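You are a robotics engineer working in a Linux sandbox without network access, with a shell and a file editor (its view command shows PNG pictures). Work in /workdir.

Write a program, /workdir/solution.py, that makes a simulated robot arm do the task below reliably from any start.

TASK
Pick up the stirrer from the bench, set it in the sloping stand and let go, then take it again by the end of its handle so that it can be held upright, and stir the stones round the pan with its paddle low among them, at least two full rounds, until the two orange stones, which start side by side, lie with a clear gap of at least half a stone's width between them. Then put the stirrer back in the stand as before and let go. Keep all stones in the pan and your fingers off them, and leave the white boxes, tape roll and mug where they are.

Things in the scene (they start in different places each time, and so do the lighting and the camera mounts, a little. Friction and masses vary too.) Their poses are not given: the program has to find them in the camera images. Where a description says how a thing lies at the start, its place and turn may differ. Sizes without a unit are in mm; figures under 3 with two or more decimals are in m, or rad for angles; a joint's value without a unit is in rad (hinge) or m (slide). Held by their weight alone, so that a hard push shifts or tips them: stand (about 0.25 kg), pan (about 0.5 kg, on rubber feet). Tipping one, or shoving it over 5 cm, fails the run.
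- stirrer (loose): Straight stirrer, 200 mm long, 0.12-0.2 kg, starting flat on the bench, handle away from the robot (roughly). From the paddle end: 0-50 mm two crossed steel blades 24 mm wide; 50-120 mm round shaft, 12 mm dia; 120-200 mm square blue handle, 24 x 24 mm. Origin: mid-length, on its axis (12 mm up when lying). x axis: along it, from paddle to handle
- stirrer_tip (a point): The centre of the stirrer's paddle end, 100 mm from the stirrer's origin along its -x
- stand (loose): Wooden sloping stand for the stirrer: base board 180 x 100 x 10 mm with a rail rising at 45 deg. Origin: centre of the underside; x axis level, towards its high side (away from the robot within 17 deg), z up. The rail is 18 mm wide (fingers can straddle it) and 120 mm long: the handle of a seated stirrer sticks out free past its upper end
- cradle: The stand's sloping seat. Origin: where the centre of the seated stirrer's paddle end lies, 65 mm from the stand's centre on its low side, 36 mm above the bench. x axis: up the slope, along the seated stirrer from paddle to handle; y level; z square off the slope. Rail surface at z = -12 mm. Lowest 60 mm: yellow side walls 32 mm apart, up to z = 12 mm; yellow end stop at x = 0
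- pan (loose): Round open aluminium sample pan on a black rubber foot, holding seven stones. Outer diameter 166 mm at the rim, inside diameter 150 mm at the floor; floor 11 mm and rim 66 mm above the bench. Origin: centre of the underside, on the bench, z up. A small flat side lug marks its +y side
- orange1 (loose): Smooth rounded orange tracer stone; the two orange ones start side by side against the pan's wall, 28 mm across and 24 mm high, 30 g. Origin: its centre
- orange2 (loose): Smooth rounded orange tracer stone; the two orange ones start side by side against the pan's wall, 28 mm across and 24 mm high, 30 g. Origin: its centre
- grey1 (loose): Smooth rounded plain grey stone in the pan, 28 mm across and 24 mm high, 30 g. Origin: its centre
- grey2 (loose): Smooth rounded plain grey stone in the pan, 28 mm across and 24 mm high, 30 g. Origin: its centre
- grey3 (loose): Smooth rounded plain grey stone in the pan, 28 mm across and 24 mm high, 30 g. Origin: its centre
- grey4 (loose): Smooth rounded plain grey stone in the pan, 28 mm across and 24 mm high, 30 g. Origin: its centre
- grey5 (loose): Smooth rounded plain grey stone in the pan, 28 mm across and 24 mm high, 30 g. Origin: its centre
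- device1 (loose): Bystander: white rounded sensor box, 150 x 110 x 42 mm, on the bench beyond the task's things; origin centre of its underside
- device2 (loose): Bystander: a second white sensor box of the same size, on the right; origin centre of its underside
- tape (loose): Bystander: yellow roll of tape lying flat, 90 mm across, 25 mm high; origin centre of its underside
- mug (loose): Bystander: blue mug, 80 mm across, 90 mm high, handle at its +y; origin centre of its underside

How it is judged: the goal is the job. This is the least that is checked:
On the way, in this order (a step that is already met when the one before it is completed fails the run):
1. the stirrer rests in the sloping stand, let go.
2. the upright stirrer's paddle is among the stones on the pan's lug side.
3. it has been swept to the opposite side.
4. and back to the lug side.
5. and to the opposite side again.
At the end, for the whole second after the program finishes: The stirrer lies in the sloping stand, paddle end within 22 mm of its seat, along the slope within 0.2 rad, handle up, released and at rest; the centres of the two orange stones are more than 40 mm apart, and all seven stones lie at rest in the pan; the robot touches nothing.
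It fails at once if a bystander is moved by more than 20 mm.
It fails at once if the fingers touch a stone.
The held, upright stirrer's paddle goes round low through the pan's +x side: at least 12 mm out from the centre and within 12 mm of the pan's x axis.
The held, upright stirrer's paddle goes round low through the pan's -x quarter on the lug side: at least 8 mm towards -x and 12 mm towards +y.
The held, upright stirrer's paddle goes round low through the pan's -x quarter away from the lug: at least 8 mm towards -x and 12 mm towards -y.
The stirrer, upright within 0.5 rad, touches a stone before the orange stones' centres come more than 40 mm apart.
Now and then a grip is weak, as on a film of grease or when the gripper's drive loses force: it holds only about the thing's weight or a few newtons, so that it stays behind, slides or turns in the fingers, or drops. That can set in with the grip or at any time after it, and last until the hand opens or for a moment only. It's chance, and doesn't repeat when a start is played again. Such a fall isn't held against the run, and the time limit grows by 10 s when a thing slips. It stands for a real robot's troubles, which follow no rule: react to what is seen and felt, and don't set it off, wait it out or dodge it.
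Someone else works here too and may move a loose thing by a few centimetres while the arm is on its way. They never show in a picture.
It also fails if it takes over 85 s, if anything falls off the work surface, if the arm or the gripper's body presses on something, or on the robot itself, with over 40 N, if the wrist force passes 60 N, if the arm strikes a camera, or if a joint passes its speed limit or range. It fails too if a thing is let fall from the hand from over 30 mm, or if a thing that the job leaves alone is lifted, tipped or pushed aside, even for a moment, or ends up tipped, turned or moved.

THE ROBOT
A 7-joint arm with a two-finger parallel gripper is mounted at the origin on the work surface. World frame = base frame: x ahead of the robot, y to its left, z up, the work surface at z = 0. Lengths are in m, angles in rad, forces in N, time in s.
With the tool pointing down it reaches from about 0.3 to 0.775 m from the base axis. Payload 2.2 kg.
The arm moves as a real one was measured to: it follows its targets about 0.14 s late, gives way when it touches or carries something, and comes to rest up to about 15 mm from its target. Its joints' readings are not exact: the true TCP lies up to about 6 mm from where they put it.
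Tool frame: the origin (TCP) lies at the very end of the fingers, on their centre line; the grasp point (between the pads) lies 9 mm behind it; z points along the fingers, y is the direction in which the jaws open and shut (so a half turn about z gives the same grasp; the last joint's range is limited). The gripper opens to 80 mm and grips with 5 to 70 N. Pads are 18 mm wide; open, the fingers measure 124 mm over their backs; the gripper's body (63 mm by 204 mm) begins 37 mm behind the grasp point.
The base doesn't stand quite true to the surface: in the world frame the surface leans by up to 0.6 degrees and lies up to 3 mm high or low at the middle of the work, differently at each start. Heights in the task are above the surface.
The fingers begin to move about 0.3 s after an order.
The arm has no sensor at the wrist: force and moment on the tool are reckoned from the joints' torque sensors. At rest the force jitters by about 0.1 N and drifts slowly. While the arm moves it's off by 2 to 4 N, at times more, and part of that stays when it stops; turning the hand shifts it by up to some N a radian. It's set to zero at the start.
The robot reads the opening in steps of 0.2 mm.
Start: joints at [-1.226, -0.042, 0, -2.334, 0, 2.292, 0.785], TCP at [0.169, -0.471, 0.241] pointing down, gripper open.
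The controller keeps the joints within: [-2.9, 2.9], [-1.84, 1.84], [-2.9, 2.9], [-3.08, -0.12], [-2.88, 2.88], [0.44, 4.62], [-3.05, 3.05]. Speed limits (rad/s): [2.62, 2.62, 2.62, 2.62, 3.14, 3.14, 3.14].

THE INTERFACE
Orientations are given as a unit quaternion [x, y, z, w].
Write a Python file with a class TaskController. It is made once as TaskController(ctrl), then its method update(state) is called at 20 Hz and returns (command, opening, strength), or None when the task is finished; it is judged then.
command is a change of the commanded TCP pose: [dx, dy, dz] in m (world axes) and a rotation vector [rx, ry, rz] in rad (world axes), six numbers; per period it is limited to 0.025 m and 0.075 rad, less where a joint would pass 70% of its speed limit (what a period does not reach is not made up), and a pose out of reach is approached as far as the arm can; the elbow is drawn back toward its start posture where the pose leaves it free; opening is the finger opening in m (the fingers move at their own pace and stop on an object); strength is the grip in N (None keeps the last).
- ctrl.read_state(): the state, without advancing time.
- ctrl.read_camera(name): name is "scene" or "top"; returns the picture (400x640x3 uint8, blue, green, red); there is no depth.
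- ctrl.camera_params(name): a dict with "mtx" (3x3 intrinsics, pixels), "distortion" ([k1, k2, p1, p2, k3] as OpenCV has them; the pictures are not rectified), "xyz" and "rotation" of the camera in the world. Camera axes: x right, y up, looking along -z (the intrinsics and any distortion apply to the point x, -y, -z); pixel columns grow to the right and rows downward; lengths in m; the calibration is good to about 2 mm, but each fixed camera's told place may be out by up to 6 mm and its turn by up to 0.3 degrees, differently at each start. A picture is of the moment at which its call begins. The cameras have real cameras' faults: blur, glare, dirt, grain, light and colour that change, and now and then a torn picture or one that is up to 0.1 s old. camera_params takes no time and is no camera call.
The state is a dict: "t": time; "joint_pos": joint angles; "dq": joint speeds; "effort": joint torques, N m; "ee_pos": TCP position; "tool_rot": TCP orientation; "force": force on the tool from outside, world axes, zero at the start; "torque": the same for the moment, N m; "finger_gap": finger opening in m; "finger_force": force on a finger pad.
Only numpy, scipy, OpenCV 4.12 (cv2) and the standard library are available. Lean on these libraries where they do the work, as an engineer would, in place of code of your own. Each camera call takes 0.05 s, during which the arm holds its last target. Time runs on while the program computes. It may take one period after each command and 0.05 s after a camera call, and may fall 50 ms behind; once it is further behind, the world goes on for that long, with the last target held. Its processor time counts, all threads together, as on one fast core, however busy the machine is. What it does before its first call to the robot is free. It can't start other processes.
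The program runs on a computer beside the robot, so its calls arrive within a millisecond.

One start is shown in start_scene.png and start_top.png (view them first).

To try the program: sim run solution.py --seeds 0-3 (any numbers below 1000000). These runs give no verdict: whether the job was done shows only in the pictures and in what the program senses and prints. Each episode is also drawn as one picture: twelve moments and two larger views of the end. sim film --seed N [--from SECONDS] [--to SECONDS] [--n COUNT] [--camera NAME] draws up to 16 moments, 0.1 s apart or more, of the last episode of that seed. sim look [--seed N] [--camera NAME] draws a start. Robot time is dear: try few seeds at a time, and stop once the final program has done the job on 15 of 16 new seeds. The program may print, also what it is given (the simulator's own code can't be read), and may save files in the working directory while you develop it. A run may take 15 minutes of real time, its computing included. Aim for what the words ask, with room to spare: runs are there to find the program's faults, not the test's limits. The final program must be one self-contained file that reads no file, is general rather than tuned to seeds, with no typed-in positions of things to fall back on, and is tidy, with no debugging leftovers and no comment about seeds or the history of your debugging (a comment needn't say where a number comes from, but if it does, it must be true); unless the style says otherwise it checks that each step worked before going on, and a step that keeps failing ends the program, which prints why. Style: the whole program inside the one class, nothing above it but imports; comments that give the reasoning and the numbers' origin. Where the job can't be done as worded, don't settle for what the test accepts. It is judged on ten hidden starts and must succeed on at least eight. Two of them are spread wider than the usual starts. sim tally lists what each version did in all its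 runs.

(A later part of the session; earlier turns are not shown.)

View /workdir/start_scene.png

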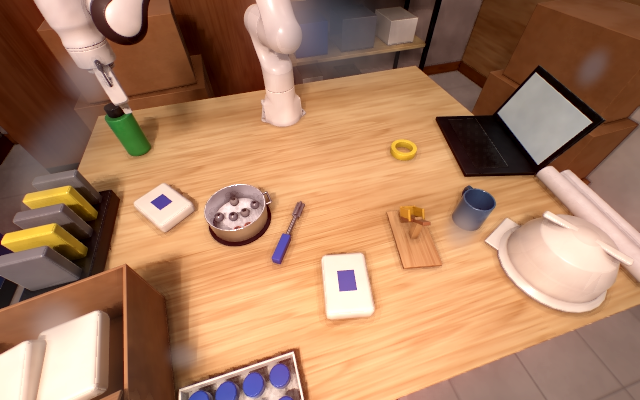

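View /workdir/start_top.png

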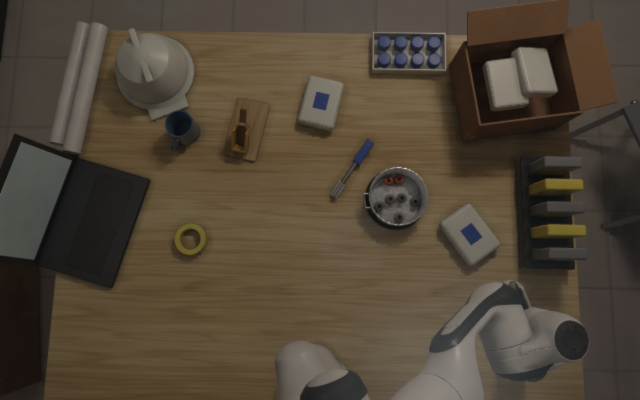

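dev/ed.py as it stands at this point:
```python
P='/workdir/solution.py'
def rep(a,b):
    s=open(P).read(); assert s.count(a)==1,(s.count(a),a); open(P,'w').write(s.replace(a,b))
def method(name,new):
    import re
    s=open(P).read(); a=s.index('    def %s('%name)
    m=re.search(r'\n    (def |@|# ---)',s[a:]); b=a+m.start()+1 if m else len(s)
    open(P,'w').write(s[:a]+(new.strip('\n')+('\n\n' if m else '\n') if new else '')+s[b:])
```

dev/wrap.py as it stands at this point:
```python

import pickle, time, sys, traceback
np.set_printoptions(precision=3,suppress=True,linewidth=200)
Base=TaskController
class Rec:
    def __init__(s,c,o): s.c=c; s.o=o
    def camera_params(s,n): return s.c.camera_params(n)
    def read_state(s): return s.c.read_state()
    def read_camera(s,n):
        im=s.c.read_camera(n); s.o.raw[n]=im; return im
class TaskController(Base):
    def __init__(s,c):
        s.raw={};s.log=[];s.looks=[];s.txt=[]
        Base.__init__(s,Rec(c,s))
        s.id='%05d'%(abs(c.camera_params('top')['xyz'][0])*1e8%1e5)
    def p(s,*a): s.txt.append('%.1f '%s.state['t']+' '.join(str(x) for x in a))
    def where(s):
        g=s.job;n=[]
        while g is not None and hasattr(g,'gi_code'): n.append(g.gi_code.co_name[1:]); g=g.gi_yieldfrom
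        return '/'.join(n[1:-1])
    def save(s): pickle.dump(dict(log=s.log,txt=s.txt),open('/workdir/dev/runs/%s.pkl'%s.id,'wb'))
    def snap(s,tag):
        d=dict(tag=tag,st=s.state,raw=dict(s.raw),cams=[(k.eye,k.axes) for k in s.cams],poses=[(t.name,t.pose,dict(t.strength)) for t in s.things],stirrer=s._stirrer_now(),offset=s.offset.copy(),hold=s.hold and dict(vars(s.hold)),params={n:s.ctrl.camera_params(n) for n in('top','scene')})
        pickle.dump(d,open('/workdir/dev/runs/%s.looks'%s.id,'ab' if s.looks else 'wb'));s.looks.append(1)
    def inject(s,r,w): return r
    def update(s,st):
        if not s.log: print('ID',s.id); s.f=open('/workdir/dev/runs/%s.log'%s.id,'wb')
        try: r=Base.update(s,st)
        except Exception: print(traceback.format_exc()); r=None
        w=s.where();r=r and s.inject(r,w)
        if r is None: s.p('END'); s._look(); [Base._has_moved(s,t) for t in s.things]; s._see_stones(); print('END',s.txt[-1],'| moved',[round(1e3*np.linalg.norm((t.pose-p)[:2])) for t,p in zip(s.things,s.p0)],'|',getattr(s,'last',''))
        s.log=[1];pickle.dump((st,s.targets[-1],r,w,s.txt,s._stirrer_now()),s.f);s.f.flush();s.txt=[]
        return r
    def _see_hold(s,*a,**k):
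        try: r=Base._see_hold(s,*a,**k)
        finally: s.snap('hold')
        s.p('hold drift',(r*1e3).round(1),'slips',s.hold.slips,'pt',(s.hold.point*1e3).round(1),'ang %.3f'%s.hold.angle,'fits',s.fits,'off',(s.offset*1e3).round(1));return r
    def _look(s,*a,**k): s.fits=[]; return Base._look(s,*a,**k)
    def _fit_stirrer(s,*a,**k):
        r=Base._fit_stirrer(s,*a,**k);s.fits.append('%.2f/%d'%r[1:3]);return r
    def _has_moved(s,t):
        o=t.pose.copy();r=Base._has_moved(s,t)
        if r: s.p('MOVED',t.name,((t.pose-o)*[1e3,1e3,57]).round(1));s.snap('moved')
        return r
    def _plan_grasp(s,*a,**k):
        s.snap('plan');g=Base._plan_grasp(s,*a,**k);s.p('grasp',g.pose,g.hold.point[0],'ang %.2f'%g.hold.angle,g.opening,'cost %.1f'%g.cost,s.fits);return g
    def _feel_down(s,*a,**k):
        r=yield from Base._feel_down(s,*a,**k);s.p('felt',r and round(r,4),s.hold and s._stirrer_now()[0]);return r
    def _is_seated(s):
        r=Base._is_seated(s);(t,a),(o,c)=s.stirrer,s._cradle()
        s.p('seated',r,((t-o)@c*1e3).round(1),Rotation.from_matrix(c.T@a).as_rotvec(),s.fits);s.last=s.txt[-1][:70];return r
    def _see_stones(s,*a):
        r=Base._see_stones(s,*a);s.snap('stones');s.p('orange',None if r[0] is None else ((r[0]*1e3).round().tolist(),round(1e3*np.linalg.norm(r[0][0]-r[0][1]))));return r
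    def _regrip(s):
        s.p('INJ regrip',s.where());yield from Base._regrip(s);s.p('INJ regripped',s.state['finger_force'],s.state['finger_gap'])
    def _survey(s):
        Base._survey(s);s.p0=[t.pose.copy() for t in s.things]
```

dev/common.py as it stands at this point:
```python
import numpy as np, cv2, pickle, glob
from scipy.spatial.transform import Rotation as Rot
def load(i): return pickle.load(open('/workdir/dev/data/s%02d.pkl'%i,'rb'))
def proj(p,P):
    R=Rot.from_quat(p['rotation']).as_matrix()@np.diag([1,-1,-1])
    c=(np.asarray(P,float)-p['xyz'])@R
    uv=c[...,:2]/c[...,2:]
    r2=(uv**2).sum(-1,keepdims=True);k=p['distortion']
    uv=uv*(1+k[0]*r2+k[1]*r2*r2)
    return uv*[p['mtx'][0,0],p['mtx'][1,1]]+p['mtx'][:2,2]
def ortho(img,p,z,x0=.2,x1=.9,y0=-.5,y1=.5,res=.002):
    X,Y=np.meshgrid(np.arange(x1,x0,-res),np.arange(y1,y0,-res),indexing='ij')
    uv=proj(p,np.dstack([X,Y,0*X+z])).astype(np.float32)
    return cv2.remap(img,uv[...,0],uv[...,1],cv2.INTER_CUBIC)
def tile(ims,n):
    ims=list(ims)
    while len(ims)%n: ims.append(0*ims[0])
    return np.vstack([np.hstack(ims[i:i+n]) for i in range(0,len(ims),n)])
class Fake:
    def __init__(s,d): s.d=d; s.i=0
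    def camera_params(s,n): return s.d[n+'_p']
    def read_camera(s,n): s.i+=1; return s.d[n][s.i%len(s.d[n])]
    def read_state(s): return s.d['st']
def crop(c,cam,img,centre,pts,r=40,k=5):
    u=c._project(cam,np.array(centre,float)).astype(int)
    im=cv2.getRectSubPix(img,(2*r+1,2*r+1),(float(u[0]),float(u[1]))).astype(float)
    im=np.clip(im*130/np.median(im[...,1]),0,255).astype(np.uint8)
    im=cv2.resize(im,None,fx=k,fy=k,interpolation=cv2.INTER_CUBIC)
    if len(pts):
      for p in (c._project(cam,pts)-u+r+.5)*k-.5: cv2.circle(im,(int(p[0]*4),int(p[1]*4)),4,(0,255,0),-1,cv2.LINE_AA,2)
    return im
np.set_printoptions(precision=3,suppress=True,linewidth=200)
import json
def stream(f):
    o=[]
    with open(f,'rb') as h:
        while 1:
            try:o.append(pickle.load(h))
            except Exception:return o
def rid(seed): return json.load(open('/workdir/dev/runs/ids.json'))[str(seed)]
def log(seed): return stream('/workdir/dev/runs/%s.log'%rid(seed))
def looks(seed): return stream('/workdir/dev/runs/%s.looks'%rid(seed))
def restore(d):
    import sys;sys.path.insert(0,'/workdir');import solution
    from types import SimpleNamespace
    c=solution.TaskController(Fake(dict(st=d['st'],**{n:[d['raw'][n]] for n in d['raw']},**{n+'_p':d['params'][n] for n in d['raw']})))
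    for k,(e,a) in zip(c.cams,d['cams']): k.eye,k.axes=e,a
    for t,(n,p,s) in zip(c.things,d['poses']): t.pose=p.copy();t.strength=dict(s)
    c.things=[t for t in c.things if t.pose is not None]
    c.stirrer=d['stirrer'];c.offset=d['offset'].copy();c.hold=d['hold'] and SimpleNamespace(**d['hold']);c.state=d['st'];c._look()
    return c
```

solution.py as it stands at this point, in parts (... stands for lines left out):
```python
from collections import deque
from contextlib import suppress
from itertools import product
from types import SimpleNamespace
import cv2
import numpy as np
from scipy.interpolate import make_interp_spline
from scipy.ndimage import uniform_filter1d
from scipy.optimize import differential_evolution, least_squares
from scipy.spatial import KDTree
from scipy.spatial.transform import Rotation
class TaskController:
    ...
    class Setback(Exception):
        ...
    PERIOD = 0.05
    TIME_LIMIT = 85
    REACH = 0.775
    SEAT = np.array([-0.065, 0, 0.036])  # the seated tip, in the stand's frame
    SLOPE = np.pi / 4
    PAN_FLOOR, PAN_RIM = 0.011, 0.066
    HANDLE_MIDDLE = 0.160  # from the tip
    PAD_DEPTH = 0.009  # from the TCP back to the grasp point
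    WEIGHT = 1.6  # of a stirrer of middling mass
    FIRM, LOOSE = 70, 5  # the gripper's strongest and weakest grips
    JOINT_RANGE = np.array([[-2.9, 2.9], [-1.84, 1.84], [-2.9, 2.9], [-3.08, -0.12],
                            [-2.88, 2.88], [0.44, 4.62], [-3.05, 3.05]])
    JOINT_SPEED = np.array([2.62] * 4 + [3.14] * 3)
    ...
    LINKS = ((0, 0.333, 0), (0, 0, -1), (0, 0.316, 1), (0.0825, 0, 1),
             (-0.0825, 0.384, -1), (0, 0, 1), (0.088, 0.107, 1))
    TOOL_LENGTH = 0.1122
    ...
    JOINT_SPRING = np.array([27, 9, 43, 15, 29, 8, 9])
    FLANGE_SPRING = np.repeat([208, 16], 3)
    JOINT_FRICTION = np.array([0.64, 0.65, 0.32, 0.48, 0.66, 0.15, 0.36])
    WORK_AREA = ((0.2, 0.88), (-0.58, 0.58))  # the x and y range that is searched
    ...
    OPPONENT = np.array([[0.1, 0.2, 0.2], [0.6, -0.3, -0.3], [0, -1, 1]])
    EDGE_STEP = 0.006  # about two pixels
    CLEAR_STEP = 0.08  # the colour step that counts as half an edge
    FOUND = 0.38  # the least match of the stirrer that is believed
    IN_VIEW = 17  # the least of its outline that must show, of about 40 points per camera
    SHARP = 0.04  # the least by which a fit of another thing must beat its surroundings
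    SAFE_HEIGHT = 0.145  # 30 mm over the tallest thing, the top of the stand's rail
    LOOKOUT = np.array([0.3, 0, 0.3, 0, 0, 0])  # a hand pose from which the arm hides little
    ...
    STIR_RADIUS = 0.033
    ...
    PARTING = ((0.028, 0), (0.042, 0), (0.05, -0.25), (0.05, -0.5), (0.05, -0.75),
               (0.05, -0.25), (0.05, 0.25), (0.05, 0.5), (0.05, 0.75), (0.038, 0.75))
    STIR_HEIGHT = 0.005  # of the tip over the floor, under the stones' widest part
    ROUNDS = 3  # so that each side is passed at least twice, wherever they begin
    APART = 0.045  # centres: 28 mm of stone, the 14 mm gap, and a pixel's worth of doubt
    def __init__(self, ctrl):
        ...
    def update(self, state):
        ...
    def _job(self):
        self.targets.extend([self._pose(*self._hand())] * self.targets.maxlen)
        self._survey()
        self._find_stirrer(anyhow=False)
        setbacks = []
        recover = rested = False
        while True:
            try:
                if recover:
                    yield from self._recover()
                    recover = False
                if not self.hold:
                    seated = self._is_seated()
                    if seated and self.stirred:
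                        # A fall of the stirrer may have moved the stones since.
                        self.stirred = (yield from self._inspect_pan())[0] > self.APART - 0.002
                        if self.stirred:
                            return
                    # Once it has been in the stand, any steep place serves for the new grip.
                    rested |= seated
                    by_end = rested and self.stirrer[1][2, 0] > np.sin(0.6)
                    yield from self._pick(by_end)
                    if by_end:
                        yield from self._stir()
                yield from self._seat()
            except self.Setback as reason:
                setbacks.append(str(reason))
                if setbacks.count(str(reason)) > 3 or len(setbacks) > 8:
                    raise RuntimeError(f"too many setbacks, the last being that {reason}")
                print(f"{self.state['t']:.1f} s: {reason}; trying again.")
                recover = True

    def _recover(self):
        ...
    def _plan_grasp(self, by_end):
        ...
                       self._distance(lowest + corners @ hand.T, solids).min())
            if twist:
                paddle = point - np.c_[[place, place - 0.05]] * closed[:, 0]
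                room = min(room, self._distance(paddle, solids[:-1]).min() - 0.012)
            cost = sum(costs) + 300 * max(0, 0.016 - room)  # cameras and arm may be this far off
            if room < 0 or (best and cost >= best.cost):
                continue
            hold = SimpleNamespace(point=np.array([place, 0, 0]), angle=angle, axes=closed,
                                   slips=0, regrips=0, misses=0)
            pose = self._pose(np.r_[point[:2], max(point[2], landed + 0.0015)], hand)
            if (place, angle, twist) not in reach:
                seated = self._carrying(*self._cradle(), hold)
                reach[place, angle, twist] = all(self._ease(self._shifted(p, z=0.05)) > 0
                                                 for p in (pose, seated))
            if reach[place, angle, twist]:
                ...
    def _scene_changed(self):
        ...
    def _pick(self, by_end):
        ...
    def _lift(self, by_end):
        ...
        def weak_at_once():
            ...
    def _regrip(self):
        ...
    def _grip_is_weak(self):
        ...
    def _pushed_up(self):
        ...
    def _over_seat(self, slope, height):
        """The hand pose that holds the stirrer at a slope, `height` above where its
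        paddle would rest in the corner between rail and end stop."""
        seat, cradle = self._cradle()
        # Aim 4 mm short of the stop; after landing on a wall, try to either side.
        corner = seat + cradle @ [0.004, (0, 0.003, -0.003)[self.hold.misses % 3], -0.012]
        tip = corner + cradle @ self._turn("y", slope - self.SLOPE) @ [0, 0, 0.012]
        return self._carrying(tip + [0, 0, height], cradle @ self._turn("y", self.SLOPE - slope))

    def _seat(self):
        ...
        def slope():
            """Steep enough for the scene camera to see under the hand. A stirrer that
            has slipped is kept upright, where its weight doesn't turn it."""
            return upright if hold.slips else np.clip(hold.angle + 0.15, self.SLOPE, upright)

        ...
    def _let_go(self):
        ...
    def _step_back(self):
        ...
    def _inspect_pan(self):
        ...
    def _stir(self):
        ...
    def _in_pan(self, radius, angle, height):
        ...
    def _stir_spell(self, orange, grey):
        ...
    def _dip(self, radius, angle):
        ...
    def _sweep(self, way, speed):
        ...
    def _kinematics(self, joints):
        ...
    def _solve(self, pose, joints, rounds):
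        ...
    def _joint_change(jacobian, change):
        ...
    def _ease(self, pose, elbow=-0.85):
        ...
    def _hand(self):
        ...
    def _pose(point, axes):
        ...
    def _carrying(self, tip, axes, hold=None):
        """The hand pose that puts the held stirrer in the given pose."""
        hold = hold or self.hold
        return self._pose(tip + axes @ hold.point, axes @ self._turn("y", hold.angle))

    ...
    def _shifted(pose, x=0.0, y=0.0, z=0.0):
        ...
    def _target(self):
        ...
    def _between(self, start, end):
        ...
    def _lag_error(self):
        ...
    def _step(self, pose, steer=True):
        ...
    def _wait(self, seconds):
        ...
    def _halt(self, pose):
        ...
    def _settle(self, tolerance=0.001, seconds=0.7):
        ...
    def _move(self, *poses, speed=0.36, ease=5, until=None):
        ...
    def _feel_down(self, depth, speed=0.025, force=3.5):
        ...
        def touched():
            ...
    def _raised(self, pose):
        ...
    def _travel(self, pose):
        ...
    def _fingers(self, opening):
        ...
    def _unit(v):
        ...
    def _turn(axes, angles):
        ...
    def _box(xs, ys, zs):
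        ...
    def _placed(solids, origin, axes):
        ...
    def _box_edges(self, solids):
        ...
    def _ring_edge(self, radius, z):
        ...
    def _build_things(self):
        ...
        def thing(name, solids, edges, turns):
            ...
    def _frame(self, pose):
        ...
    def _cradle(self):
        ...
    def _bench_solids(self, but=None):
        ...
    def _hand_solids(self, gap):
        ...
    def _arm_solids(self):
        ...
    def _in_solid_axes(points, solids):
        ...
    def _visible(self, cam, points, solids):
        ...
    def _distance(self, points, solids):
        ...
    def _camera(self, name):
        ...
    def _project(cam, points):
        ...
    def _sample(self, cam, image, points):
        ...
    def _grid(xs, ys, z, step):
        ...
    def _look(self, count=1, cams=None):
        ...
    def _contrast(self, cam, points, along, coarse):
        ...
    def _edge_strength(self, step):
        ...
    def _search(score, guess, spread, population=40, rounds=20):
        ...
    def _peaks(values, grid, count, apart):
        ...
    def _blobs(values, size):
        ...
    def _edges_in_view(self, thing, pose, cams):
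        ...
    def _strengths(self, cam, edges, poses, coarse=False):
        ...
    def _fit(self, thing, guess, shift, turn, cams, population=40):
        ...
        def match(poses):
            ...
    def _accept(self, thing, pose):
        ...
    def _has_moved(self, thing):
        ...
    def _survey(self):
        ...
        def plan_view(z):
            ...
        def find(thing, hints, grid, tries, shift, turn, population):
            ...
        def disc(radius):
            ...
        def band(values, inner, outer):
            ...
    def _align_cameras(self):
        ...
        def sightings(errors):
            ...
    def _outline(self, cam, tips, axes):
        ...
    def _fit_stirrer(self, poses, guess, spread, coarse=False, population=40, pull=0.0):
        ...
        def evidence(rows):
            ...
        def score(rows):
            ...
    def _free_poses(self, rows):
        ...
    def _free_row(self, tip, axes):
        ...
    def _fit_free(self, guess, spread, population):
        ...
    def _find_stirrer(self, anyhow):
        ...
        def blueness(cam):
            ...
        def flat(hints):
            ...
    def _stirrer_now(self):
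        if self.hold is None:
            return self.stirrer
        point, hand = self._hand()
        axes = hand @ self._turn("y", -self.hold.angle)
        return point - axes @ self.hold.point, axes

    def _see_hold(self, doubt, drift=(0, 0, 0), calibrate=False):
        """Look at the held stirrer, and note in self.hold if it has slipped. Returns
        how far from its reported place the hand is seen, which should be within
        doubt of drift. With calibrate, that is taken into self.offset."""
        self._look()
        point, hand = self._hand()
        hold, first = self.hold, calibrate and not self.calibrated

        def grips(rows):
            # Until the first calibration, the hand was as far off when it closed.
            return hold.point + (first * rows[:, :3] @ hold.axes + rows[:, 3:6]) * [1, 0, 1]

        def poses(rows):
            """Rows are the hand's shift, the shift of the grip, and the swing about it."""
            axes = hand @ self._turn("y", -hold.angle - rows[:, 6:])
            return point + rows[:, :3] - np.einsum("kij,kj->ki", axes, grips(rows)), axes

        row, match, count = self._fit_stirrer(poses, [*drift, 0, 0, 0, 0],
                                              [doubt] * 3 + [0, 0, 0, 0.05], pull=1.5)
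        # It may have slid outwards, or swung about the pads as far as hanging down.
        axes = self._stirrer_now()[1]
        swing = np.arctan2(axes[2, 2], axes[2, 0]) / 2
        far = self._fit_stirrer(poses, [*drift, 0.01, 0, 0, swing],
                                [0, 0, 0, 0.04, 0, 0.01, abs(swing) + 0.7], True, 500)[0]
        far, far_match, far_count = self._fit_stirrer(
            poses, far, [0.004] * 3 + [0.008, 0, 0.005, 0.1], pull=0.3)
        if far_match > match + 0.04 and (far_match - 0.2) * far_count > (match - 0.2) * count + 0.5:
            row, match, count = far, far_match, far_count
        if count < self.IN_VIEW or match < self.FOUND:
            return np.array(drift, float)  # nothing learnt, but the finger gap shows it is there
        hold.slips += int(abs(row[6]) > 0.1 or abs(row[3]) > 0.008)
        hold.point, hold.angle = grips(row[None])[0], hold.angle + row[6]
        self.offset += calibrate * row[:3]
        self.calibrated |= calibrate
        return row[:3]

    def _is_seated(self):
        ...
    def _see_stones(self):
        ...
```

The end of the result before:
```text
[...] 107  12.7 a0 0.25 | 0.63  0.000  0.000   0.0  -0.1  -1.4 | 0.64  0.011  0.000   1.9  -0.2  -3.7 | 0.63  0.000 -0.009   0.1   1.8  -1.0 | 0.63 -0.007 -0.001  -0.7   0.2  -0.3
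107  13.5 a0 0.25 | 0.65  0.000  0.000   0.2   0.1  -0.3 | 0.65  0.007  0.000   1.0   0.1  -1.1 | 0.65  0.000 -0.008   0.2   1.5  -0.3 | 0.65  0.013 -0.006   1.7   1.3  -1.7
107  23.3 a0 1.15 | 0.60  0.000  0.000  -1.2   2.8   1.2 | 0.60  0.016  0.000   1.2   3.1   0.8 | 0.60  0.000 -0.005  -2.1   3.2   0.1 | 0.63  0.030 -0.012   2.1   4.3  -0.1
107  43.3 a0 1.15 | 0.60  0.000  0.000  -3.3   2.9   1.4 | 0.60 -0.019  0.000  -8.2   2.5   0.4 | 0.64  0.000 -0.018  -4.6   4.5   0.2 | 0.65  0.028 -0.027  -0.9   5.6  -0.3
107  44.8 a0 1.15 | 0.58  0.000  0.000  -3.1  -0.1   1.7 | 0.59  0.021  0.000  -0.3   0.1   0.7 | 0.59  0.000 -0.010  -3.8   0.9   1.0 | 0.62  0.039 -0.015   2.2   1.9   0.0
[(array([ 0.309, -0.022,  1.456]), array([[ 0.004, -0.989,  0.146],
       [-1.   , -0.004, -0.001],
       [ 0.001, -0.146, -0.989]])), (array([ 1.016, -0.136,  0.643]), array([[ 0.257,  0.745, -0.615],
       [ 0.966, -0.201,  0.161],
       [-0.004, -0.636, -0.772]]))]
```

```bash
cd /workdir/dev; export OMP_NUM_THREADS=1; cp ../solution.py v_before_skew.py; python3 - <<'E'
from ed import *
rep('''angle=angle, axes=closed,
                                   slips=0,''','''angle=angle, skew=0, axes=closed,
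                                   slips=0,''')
rep('''        return self._pose(tip + axes @ hold.point, axes @ self._turn("y", hold.angle))''',
'''        return self._pose(tip + axes @ hold.point, axes @ self._turn("ZY", [hold.skew, hold.angle]))''')
rep('''        axes = hand @ self._turn("y", -self.hold.angle)
''','''        axes = hand @ self._turn("YZ", [-self.hold.angle, -self.hold.skew])
''')
rep('''            """Rows are the hand's shift, the shift of the grip, and the swing about it."""
            axes = hand @ self._turn("y", -hold.angle - rows[:, 6:])
''','''            """Rows are the hand's shift, the shift of the grip, the swing about it, and the
            skew towards one finger. Even a firm grip leaves up to about 0.04 rad of skew."""
            axes = hand @ self._turn("YZ", -rows[:, 6:] - [hold.angle, hold.skew])
''')
rep('''[*drift, 0, 0, 0, 0],
                                              [doubt] * 3 + [0, 0, 0, 0.05], pull=1.5)''','''[*drift, 0, 0, 0, 0, 0],
                                              [doubt] * 3 + [0, 0, 0, 0.04, 0.06], False, 150, 1.5)''')
rep('''[*drift, 0.01, 0, 0, swing],
                                [0, 0, 0, 0.04, 0, 0.01, abs(swing) + 0.7], True, 500)[0]''','''[*drift, 0.01, 0, 0, swing, 0],
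                                [0, 0, 0, 0.04, 0, 0.01, abs(swing) + 0.7, 0], True, 500)[0]''')
rep("[0.008, 0, 0.005, 0.1], pull=0.3)","[0.008, 0, 0.005, 0.1, 0.02], pull=0.3)")
rep('''        hold.point, hold.angle = grips(row[None])[0], hold.angle + row[6]
''','''        hold.point = grips(row[None])[0]
        hold.angle, hold.skew = row[6:] + [hold.angle, hold.skew]
''')
rep('''            """Steep enough for the scene camera to see under the hand. A stirrer that
            has slipped is kept upright, where its weight doesn't turn it."""
            return upright if hold.slips else np.clip(hold.angle + 0.15, self.SLOPE, upright)''',
'''            """Steep enough for both cameras to see past the hand. A stirrer that
            has slipped is kept upright, where its weight doesn't turn it."""
            return upright if hold.slips else np.clip(hold.angle + 0.38, self.SLOPE, upright)''')
rep('''        corner = seat + cradle @ [0.004, (0, 0.003, -0.003)[self.hold.misses % 3], -0.012]
''','''        aside = (0, 0.003, -0.003, 0.006, -0.006)[self.hold.misses % 5]
        corner = seat + cradle @ [0.004, aside, -0.012]
''')
rep("setbacks.count(str(reason)) > 3 or len(setbacks) > 8","setbacks.count(str(reason)) > 5 or len(setbacks) > 9")
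s=open('wrap.py').read().replace("'ang %.3f'%s.hold.angle,'fits'","'ang %.3f %.3f'%(s.hold.angle,s.hold.skew),'fits'");open('wrap.py','w').write(s)
s=open('common.py').read().replace("SimpleNamespace(**d['hold'])","SimpleNamespace(**{'skew':0,**d['hold']})");open('common.py','w').write(s)
E
cat > t7.py <<'E'
# replay: sequential hold estimates, plus synthetic slips
from common import *
from multiprocessing import Pool
import time
def one(f):
    o=[];h=None
    for d in stream(f):
        if d['tag']=='plan': h=None
        if d['tag']!='hold' or not d['hold']: continue
        c=restore(d)
        if h is None: h=(round((c.hold.angle-.05)*10)/10+.05,0,c.hold.point.copy())
        s='%s %5.1f'%(f[6:9],d['st']['t']);dr=(0,0,0)
        for da,ds in((0,0),(.2,0),(-.2,0),(.45,0),(0,.013)):
            c.hold.angle,c.hold.skew,c.hold.point=h[0]-da,h[1],h[2]-[ds,0,0];c.hold.slips=0
            t=time.process_time();r=c._see_hold(.01,dr);t=time.process_time()-t
            if da==ds==0: h=(c.hold.angle,c.hold.skew,c.hold.point.copy());dr=r;s+=' %d %.3f %6.3f %-17s %.2f'%(c.hold.slips,*h[:2],(r*1e3).round(),t)
            else: s+=' | %d %5.2f %3.0f'%(c.hold.slips,c.hold.angle-h[0],1e3*(c.hold.point-h[2])[0])
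        o.append(s)
    return '\n'.join(o)
print('\n'.join(Pool(4).map(one,['keep2/%03d.lk'%i for i in (5,6,13,101,104,105,107)])))
E
python3 t7.py
```

```text
005   9.4 0 0.255  0.005 [-1. -3. -0.]     0.19 | 0 -0.20   0 | 0  0.19   0 | 1  0.02 -16 | 0  0.00 -13
005  11.3 0 0.259 -0.001 [-5.  1.  1.]     0.18 | 1 -0.02  -0 | 1 -0.03  -0 | 1 -0.03  -0 | 0  0.01 -13
005  12.7 0 0.262  0.005 [-3.  1.  2.]     0.18 | 1 -0.01  -1 | 1 -0.01  -1 | 1 -0.01  -2 | 0 -0.00 -13
005  22.6 0 1.157  0.020 [-1.  1.  2.]     0.18 | 0 -0.18   0 | 1  0.03  12 | 1  0.03  12 | 0  0.01 -13
005  25.5 0 1.166  0.014 [-1. -2. -1.]     0.18 | 0 -0.18   0 | 1 -0.10  -2 | 1 -0.10  -1 | 0  0.00 -13
005  31.0 0 1.174  0.024 [-2. -2. -1.]     0.18 | 0 -0.18   0 | 0  0.20   0 | 1 -0.01  -8 | 0  0.00 -13
005  33.2 0 1.177  0.015 [-2. -2. -2.]     0.21 | 1 -0.02  -8 | 1 -0.02  -6 | 1 -0.02  -7 | 0  0.01 -13
005  35.4 0 1.191  0.026 [-4. -3.  2.]     0.18 | 1  0.01  -9 | 1  0.01  -9 | 1  0.01  -9 | 0  0.01 -13
005  37.5 0 1.194  0.014 [-3. -2.  0.]     0.18 | 1 -0.04  -6 | 1 -0.03  -6 | 1 -0.04  -6 | 0  0.01 -13
005  39.7 0 1.186  0.016 [-2. -2. -2.]     0.18 | 1 -0.04  -4 | 1 -0.04  -5 | 1 -0.05  -6 | 0  0.00 -13
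005  42.8 0 1.173  0.039 [-2. -2.  2.]     0.19 | 1  0.00   2 | 1  0.00   1 | 1  0.00   3 | 0  0.00 -13
005  45.0 0 1.173  0.039 [0. 0. 0.]        0.18 | 0 -0.20   0 | 0  0.20   0 | 0 -0.45   0 | 0  0.00 -13
006   9.0 0 0.251 -0.005 [-2.  0.  1.]     0.19 | 1 -0.02  -1 | 1 -0.02  -1 | 1 -0.02  -1 | 0  0.00 -13
006  10.9 0 0.251  0.006 [ 3. -1.  1.]     0.19 | 1  0.00  -3 | 1 -0.00  -3 | 1  0.00  -3 | 0  0.00 -13
006  12.5 0 0.248  0.011 [ 4. -0.  1.]     0.19 | 1  0.04  -4 | 1  0.01  -4 | 1  0.04  -3 | 0 -0.01 -13
006  22.4 0 1.151  0.017 [-1. -0.  2.]     0.18 | 1  0.05   8 | 1  0.04   8 | 1  0.05   5 | 0  0.01 -13
006  25.2 0 1.163  0.004 [0. 2. 2.]        0.19 | 1  0.00  -1 | 1  0.00  -1 | 1  0.00  -0 | 0  0.00 -13
006  30.3 0 1.169 -0.015 [2. 2. 1.]        0.18 | 1 -0.00  -2 | 0  0.20   0 | 1  0.00  -2 | 0  0.01 -13
006  32.6 0 1.169 -0.018 [-1.  1.  2.]     0.18 | 1 -0.01  -1 | 1 -0.01   1 | 1 -0.01   1 | 0  0.00 -13
006  34.7 0 1.169 -0.007 [-1.  1.  2.]     0.18 | 1 -0.01  -0 | 1 -0.00  -0 | 1 -0.01   1 | 0  0.00 -13
006  36.9 0 1.161 -0.014 [1. 2. 2.]        0.18 | 1 -0.01  -1 | 1 -0.00   0 | 1 -0.01  -1 | 0  0.00 -13
006  39.0 0 1.167 -0.011 [-1.  0.  1.]     0.19 | 1  0.00  -1 | 1  0.00  -0 | 1  0.00  -0 | 0  0.00 -13
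006  42.1 0 1.171  0.029 [-0. -1.  0.]     0.19 | 1  0.00   0 | 1  0.01  -4 | 1  0.00  -0 | 0  0.00 -13
006  44.4 0 1.171  0.029 [0. 0. 0.]        0.18 | 0 -0.20   0 | 0  0.20   0 | 0 -0.45   0 | 0  0.00 -13
013   9.2 0 0.250  0.000 [0. 0. 0.]        0.19 | 0 -0.20   0 | 1  0.35  47 | 0 -0.45   0 | 0  0.00 -13
013  11.4 0 0.255  0.013 [ 0. -1. -0.]     0.19 | 1  0.00   0 | 1  0.00  -1 | 1  0.00   0 | 0  0.00 -13
013  12.5 0 0.259  0.007 [-0. -0. -1.]     0.18 | 1  0.00  -0 | 1  0.00  -0 | 1  0.00   1 | 0  0.00 -13
013  21.9 0 1.152 -0.005 [-2. -1.  2.]     0.18 | 1  0.01  -3 | 1  0.02  -0 | 1  0.02  -1 | 0  0.01 -13
013  24.6 0 1.148  0.010 [-4.  3.  4.]     0.19 | 0 -0.19   0 | 1  0.00  -5 | 1  0.01  -4 | 0  0.01 -13
013  29.9 0 1.149  0.004 [-4.  4.  5.]     0.18 | 1  0.01  -2 | 1  0.01  -1 | 1  0.01  -1 | 0  0.02 -13
013  32.0 0 1.150  0.016 [-5.  3.  4.]     0.19 | 1 -0.00  -2 | 1 -0.00  -4 | 1 -0.00  -1 | 0  0.01 -13
013  34.2 0 1.144  0.010 [-5.  2.  5.]     0.18 | 0 -0.20   0 | 0  0.20   0 | 0 -0.44   0 | 0  0.01 -13
013  36.4 0 1.149  0.004 [-6.  3.  3.]     0.18 | 1  0.10  -9 | 1  0.09  -7 | 1  0.10  -7 | 0  0.01 -13
013  38.5 0 1.146  0.011 [-5.  3.  4.]     0.19 | 1 -0.01  -1 | 1 -0.00  -3 | 1 -0.00  -3 | 0  0.01 -13
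013  41.6 0 1.152  0.003 [-1.  0.  3.]     0.19 | 1  0.02  -1 | 0  0.18   0 | 1  0.03  -1 | 0  0.01 -13
101   9.3 0 0.256 -0.003 [-2. -1.  1.]     0.19 | 1  0.01  -2 | 1  0.01  -2 | 1  0.01  -1 | 0  0.00 -13
101  11.0 0 0.262  0.007 [-1. -0. -1.]     0.19 | 1  0.00  -0 | 1  0.00  -0 | 1  0.00   0 | 0  0.00 -13
101  12.2 0 0.267  0.006 [-1. -0.  1.]     0.18 | 1  0.01  -1 | 1  0.01  -2 | 1  0.01  -2 | 0  0.00 -13
101  21.5 0 1.154 -0.008 [-2. -0.  2.]     0.19 | 1  0.01   2 | 1  0.00   2 | 1  0.00   2 | 0  0.00 -13
101  24.2 0 1.158 -0.002 [-1.  4. -1.]     0.19 | 1 -0.04  -0 | 1 -0.04  -2 | 1 -0.03  -0 | 0  0.01 -13
101  29.6 0 1.167  0.000 [-1.  4.  1.]     0.19 | 1 -0.01  -1 | 1 -0.01   2 | 1 -0.04   1 | 0  0.01 -13
101  31.8 0 1.169 -0.006 [-1.  5. -0.]     0.19 | 1 -0.00   3 | 1 -0.00   2 | 1 -0.00   4 | 0  0.01 -13
101  33.9 0 1.153  0.001 [-2.  3.  1.]     0.18 | 1 -0.04  -3 | 1 -0.03  -4 | 1 -0.03  -2 | 0 -0.00 -13
101  36.0 0 1.141  0.004 [-2.  5.  1.]     0.18 | 1 -0.02   1 | 1 -0.01  -0 | 1 -0.02   1 | 0  0.00 -13
101  38.1 0 1.147  0.002 [-1.  5.  0.]     0.18 | 1 -0.01  -0 | 1  0.01  -2 | 1  0.00  -2 | 0  0.00 -13
101  41.2 0 1.147 -0.014 [-0. -0.  0.]     0.19 | 1  0.01  -2 | 1  0.00  -1 | 1  0.01  -0 | 0  0.00 -13
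101  42.5 0 1.157 -0.025 [ 0. -0. -0.]     0.18 | 1  0.00   1 | 1  0.01  -2 | 1  0.00  -1 | 0  0.01 -13
101  45.7 0 1.160 -0.026 [ 0.  1. -1.]     0.18 | 1 -0.00   0 | 1 -0.00   1 | 1 -0.01   1 | 0  0.00 -13
101  46.0 0 1.158 -0.025 [-0.  0. -1.]     0.19 | 1 -0.01   2 | 1 -0.01   2 | 1 -0.01   0 | 0  0.00 -13
101  47.1 0 1.158 -0.030 [-1.  0.  0.]     0.18 | 1  0.00   1 | 1  0.00   1 | 1  0.00   0 | 0  0.01 -13
104   9.3 0 0.250  0.000 [0. 0. 0.]        0.18 | 0 -0.20   0 | 0  0.20   0 | 0 -0.45   0 | 0  0.00 -13
104  10.7 0 0.256 -0.016 [-1.  1.  1.]     0.18 | 1  0.01  -1 | 1  0.02  -1 | 1  0.01  -1 | 0  0.01 -13
104  12.1 0 0.255 -0.017 [-1. -1.  2.]     0.19 | 1  0.08   0 | 0  0.22   0 | 1 -0.05  -1 | 0  0.01 -13
104  21.2 0 1.155  0.037 [-1.  0.  2.]     0.18 | 1  0.02 -14 | 1  0.02 -12 | 1  0.01 -14 | 0  0.01 -13
104  23.5 0 1.161  0.039 [-3. -4.  1.]     0.18 | 0 -0.19   0 | 1 -0.00  -3 | 1 -0.00  -3 | 0  0.01 -13
104  28.8 0 1.167  0.040 [-4. -4.  0.]     0.18 | 1 -0.03  -5 | 1  0.00  -6 | 1 -0.03  -6 | 0  0.01 -13
104  31.0 0 1.183  0.042 [-3. -4.  1.]     0.17 | 0 -0.19   0 | 1  0.01  -4 | 1  0.01  -6 | 0  0.02 -13
104  33.2 0 1.187  0.045 [-3. -4.  2.]     0.19 | 0 -0.19   0 | 1  0.03  -3 | 1  0.02  -3 | 0  0.01 -13
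104  35.3 0 1.176  0.044 [-2. -5.  3.]     0.18 | 0 -0.18   0 | 1 -0.01  -1 | 1 -0.01  -4 | 0  0.01 -13
104  37.5 0 1.176  0.042 [-3. -3.  1.]     0.18 | 0 -0.20   0 | 1 -0.02  -3 | 1 -0.01  -4 | 0  0.01 -13
104  40.1 0 1.163  0.051 [-3. -0.  1.]     0.19 | 1 -0.01  -0 | 1 -0.02   1 | 1 -0.02  -1 | 0 -0.00 -13
104  41.3 0 1.160  0.057 [-0. -1. -1.]     0.19 | 0 -0.19   0 | 0  0.19   0 | 1 -0.02  -0 | 0  0.01 -13
104  44.3 0 1.168  0.064 [ 1. -1.  0.]     0.18 | 0 -0.19   0 | 1 -0.00  -1 | 1 -0.01  -1 | 0 -0.00 -13
104  44.6 0 1.167  0.061 [ 1. -1.  0.]     0.19 | 0 -0.19   0 | 1 -0.01   1 | 1 -0.01   0 | 0 -0.01 -13
104  45.8 0 1.172  0.055 [ 1. -1. -0.]     0.19 | 0 -0.19   0 | 1 -0.03  -1 | 1 -0.03   0 | 0 -0.01 -13
104  48.3 0 1.173  0.061 [-0. -1.  0.]     0.18 | 0 -0.19   0 | 1 -0.01  -1 | 1 -0.00   2 | 0 -0.01 -13
104  48.6 0 1.174  0.064 [ 0. -1. -1.]     0.20 | 0 -0.19   0 | 1 -0.01  -1 | 1 -0.02  -0 | 0 -0.00 -13
104  49.7 0 1.177  0.061 [-0. -1. -1.]     0.19 | 0 -0.19   0 | 1 -0.04   1 | 1 -0.04   0 | 0 -0.01 -13
104  52.3 0 1.171  0.060 [-1. -3. -0.]     0.18 | 0 -0.19   0 | 1 -0.03   1 | 1 -0.02  -1 | 0 -0.00 -13
104  52.6 0 1.171  0.062 [-2. -2. -2.]     0.18 | 0 -0.19   0 | 1 -0.02   0 | 1 -0.02  -2 | 0 -0.00 -13
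104  53.7 0 1.166  0.056 [-1. -1. -1.]     0.18 | 0 -0.20   0 | 1 -0.03   1 | 1 -0.02   0 | 0 -0.00 -13
105   9.2 0 0.249  0.000 [-0.  1.  4.]     0.19 | 0 -0.19   0 | 0  0.19   0 | 1  0.04  -1 | 1  0.06  -1
105  11.4 0 0.242 -0.007 [-1.  2.  0.]     0.19 | 1  0.04  -0 | 1  0.04   0 | 1  0.04  -1 | 0  0.00 -13
105  12.5 0 0.245 -0.009 [-1. -1.  2.]     0.18 | 1  0.02  -0 | 1  0.02  -1 | 1  0.01  -1 | 0  0.01 -13
105  22.1 0 0.946  0.006 [-0.  3. -0.]     0.18 | 0 -0.20   0 | 0  0.20   0 | 0 -0.45   0 | 0  0.00 -13
105  25.4 0 0.946 -0.001 [ 5. -1.  1.]     0.18 | 1 -0.00  -2 | 1  0.00  -1 | 1 -0.01  -1 | 0  0.01 -13
105  30.8 0 0.954  0.025 [ 5. -1.  2.]     0.17 | 0 -0.18   0 | 1  0.03  -4 | 1  0.02  -4 | 0  0.01 -13
105  33.1 0 0.949  0.013 [ 4. -1.  2.]     0.18 | 1 -0.01   1 | 1 -0.01  -2 | 1 -0.01  -0 | 0  0.00 -13
105  35.2 0 0.941  0.001 [ 5. -1.  2.]     0.18 | 1  0.01  -2 | 1  0.01  -2 | 1  0.00  -1 | 0  0.00 -13
105  37.4 0 0.944  0.027 [ 5. -1.  2.]     0.18 | 1 -0.00  -1 | 1 -0.00  -1 | 1  0.00  -0 | 0  0.00 -13
105  39.5 0 0.946  0.031 [ 5. -1.  2.]     0.18 | 0 -0.19   0 | 1  0.03  -3 | 1  0.02  -2 | 0  0.01 -13
105  43.2 0 0.954  0.028 [-1.  0. -0.]     0.19 | 1  0.00  -2 | 1  0.00  -2 | 1 -0.00  -2 | 0  0.01 -13
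105  44.9 0 0.954  0.028 [0. 0. 0.]        0.18 | 0 -0.20   0 | 0  0.20   0 | 0 -0.45   0 | 0  0.00 -13
107   9.2 0 0.251  0.017 [-2. -3. -2.]     0.18 | 1  0.04  -0 | 1  0.04  -0 | 1  0.04  -1 | 1  0.04  -0
107  11.5 0 0.254  0.002 [-2. -4. -5.]     0.18 | 1 -0.07   2 | 1  0.01   1 | 1 -0.05   1 | 0  0.00 -13
107  12.7 0 0.259  0.025 [-5.  0. -2.]     0.18 | 1  0.02   1 | 1  0.00   1 | 1  0.02  -0 | 0  0.00 -13
107  13.5 0 0.265  0.026 [-5.  0. -0.]     0.18 | 1 -0.06  -2 | 1  0.00  -1 | 1 -0.00  -1 | 0  0.00 -13
107  23.3 0 1.165  0.011 [1. 2. 1.]        0.18 | 0 -0.19   0 | 0  0.19   0 | 0 -0.45   0 | 0  0.02 -13
107  26.1 0 1.169  0.016 [-0.  1.  1.]     0.18 | 1 -0.00  -4 | 1 -0.00  -3 | 1 -0.00  -1 | 0  0.01 -13
107  31.5 0 1.170  0.010 [-0. -1.  1.]     0.18 | 0 -0.19   0 | 0  0.20   0 | 1  0.02  -4 | 0  0.01 -13
107  33.7 0 1.167  0.017 [-2.  0.  1.]     0.18 | 0 -0.18   0 | 1 -0.06  -2 | 1 -0.05  -2 | 0  0.00 -13
107  35.9 0 1.167  0.008 [-1.  1. -0.]     0.17 | 1 -0.03  -5 | 1 -0.03  -4 | 1 -0.03  -5 | 0 -0.00 -13
107  38.1 0 1.164  0.015 [-2. -0. -0.]     0.18 | 0 -0.17   0 | 1 -0.02  -4 | 1 -0.02  -3 | 0  0.01 -13
107  40.2 0 1.164  0.021 [-1. -1.  0.]     0.18 | 1 -0.00  -5 | 1 -0.00  -5 | 1 -0.01  -3 | 0  0.01 -13
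107  43.3 0 1.175  0.030 [0. 1. 1.]        0.17 | 1  0.01  -1 | 1  0.01  -1 | 1  0.01  -3 | 0  0.00 -13
107  44.8 0 1.188  0.033 [-0. -2. -0.]     0.17 | 0 -0.19   0 | 0  0.18   0 | 0 -0.45   0 | 0  0.01 -13
```

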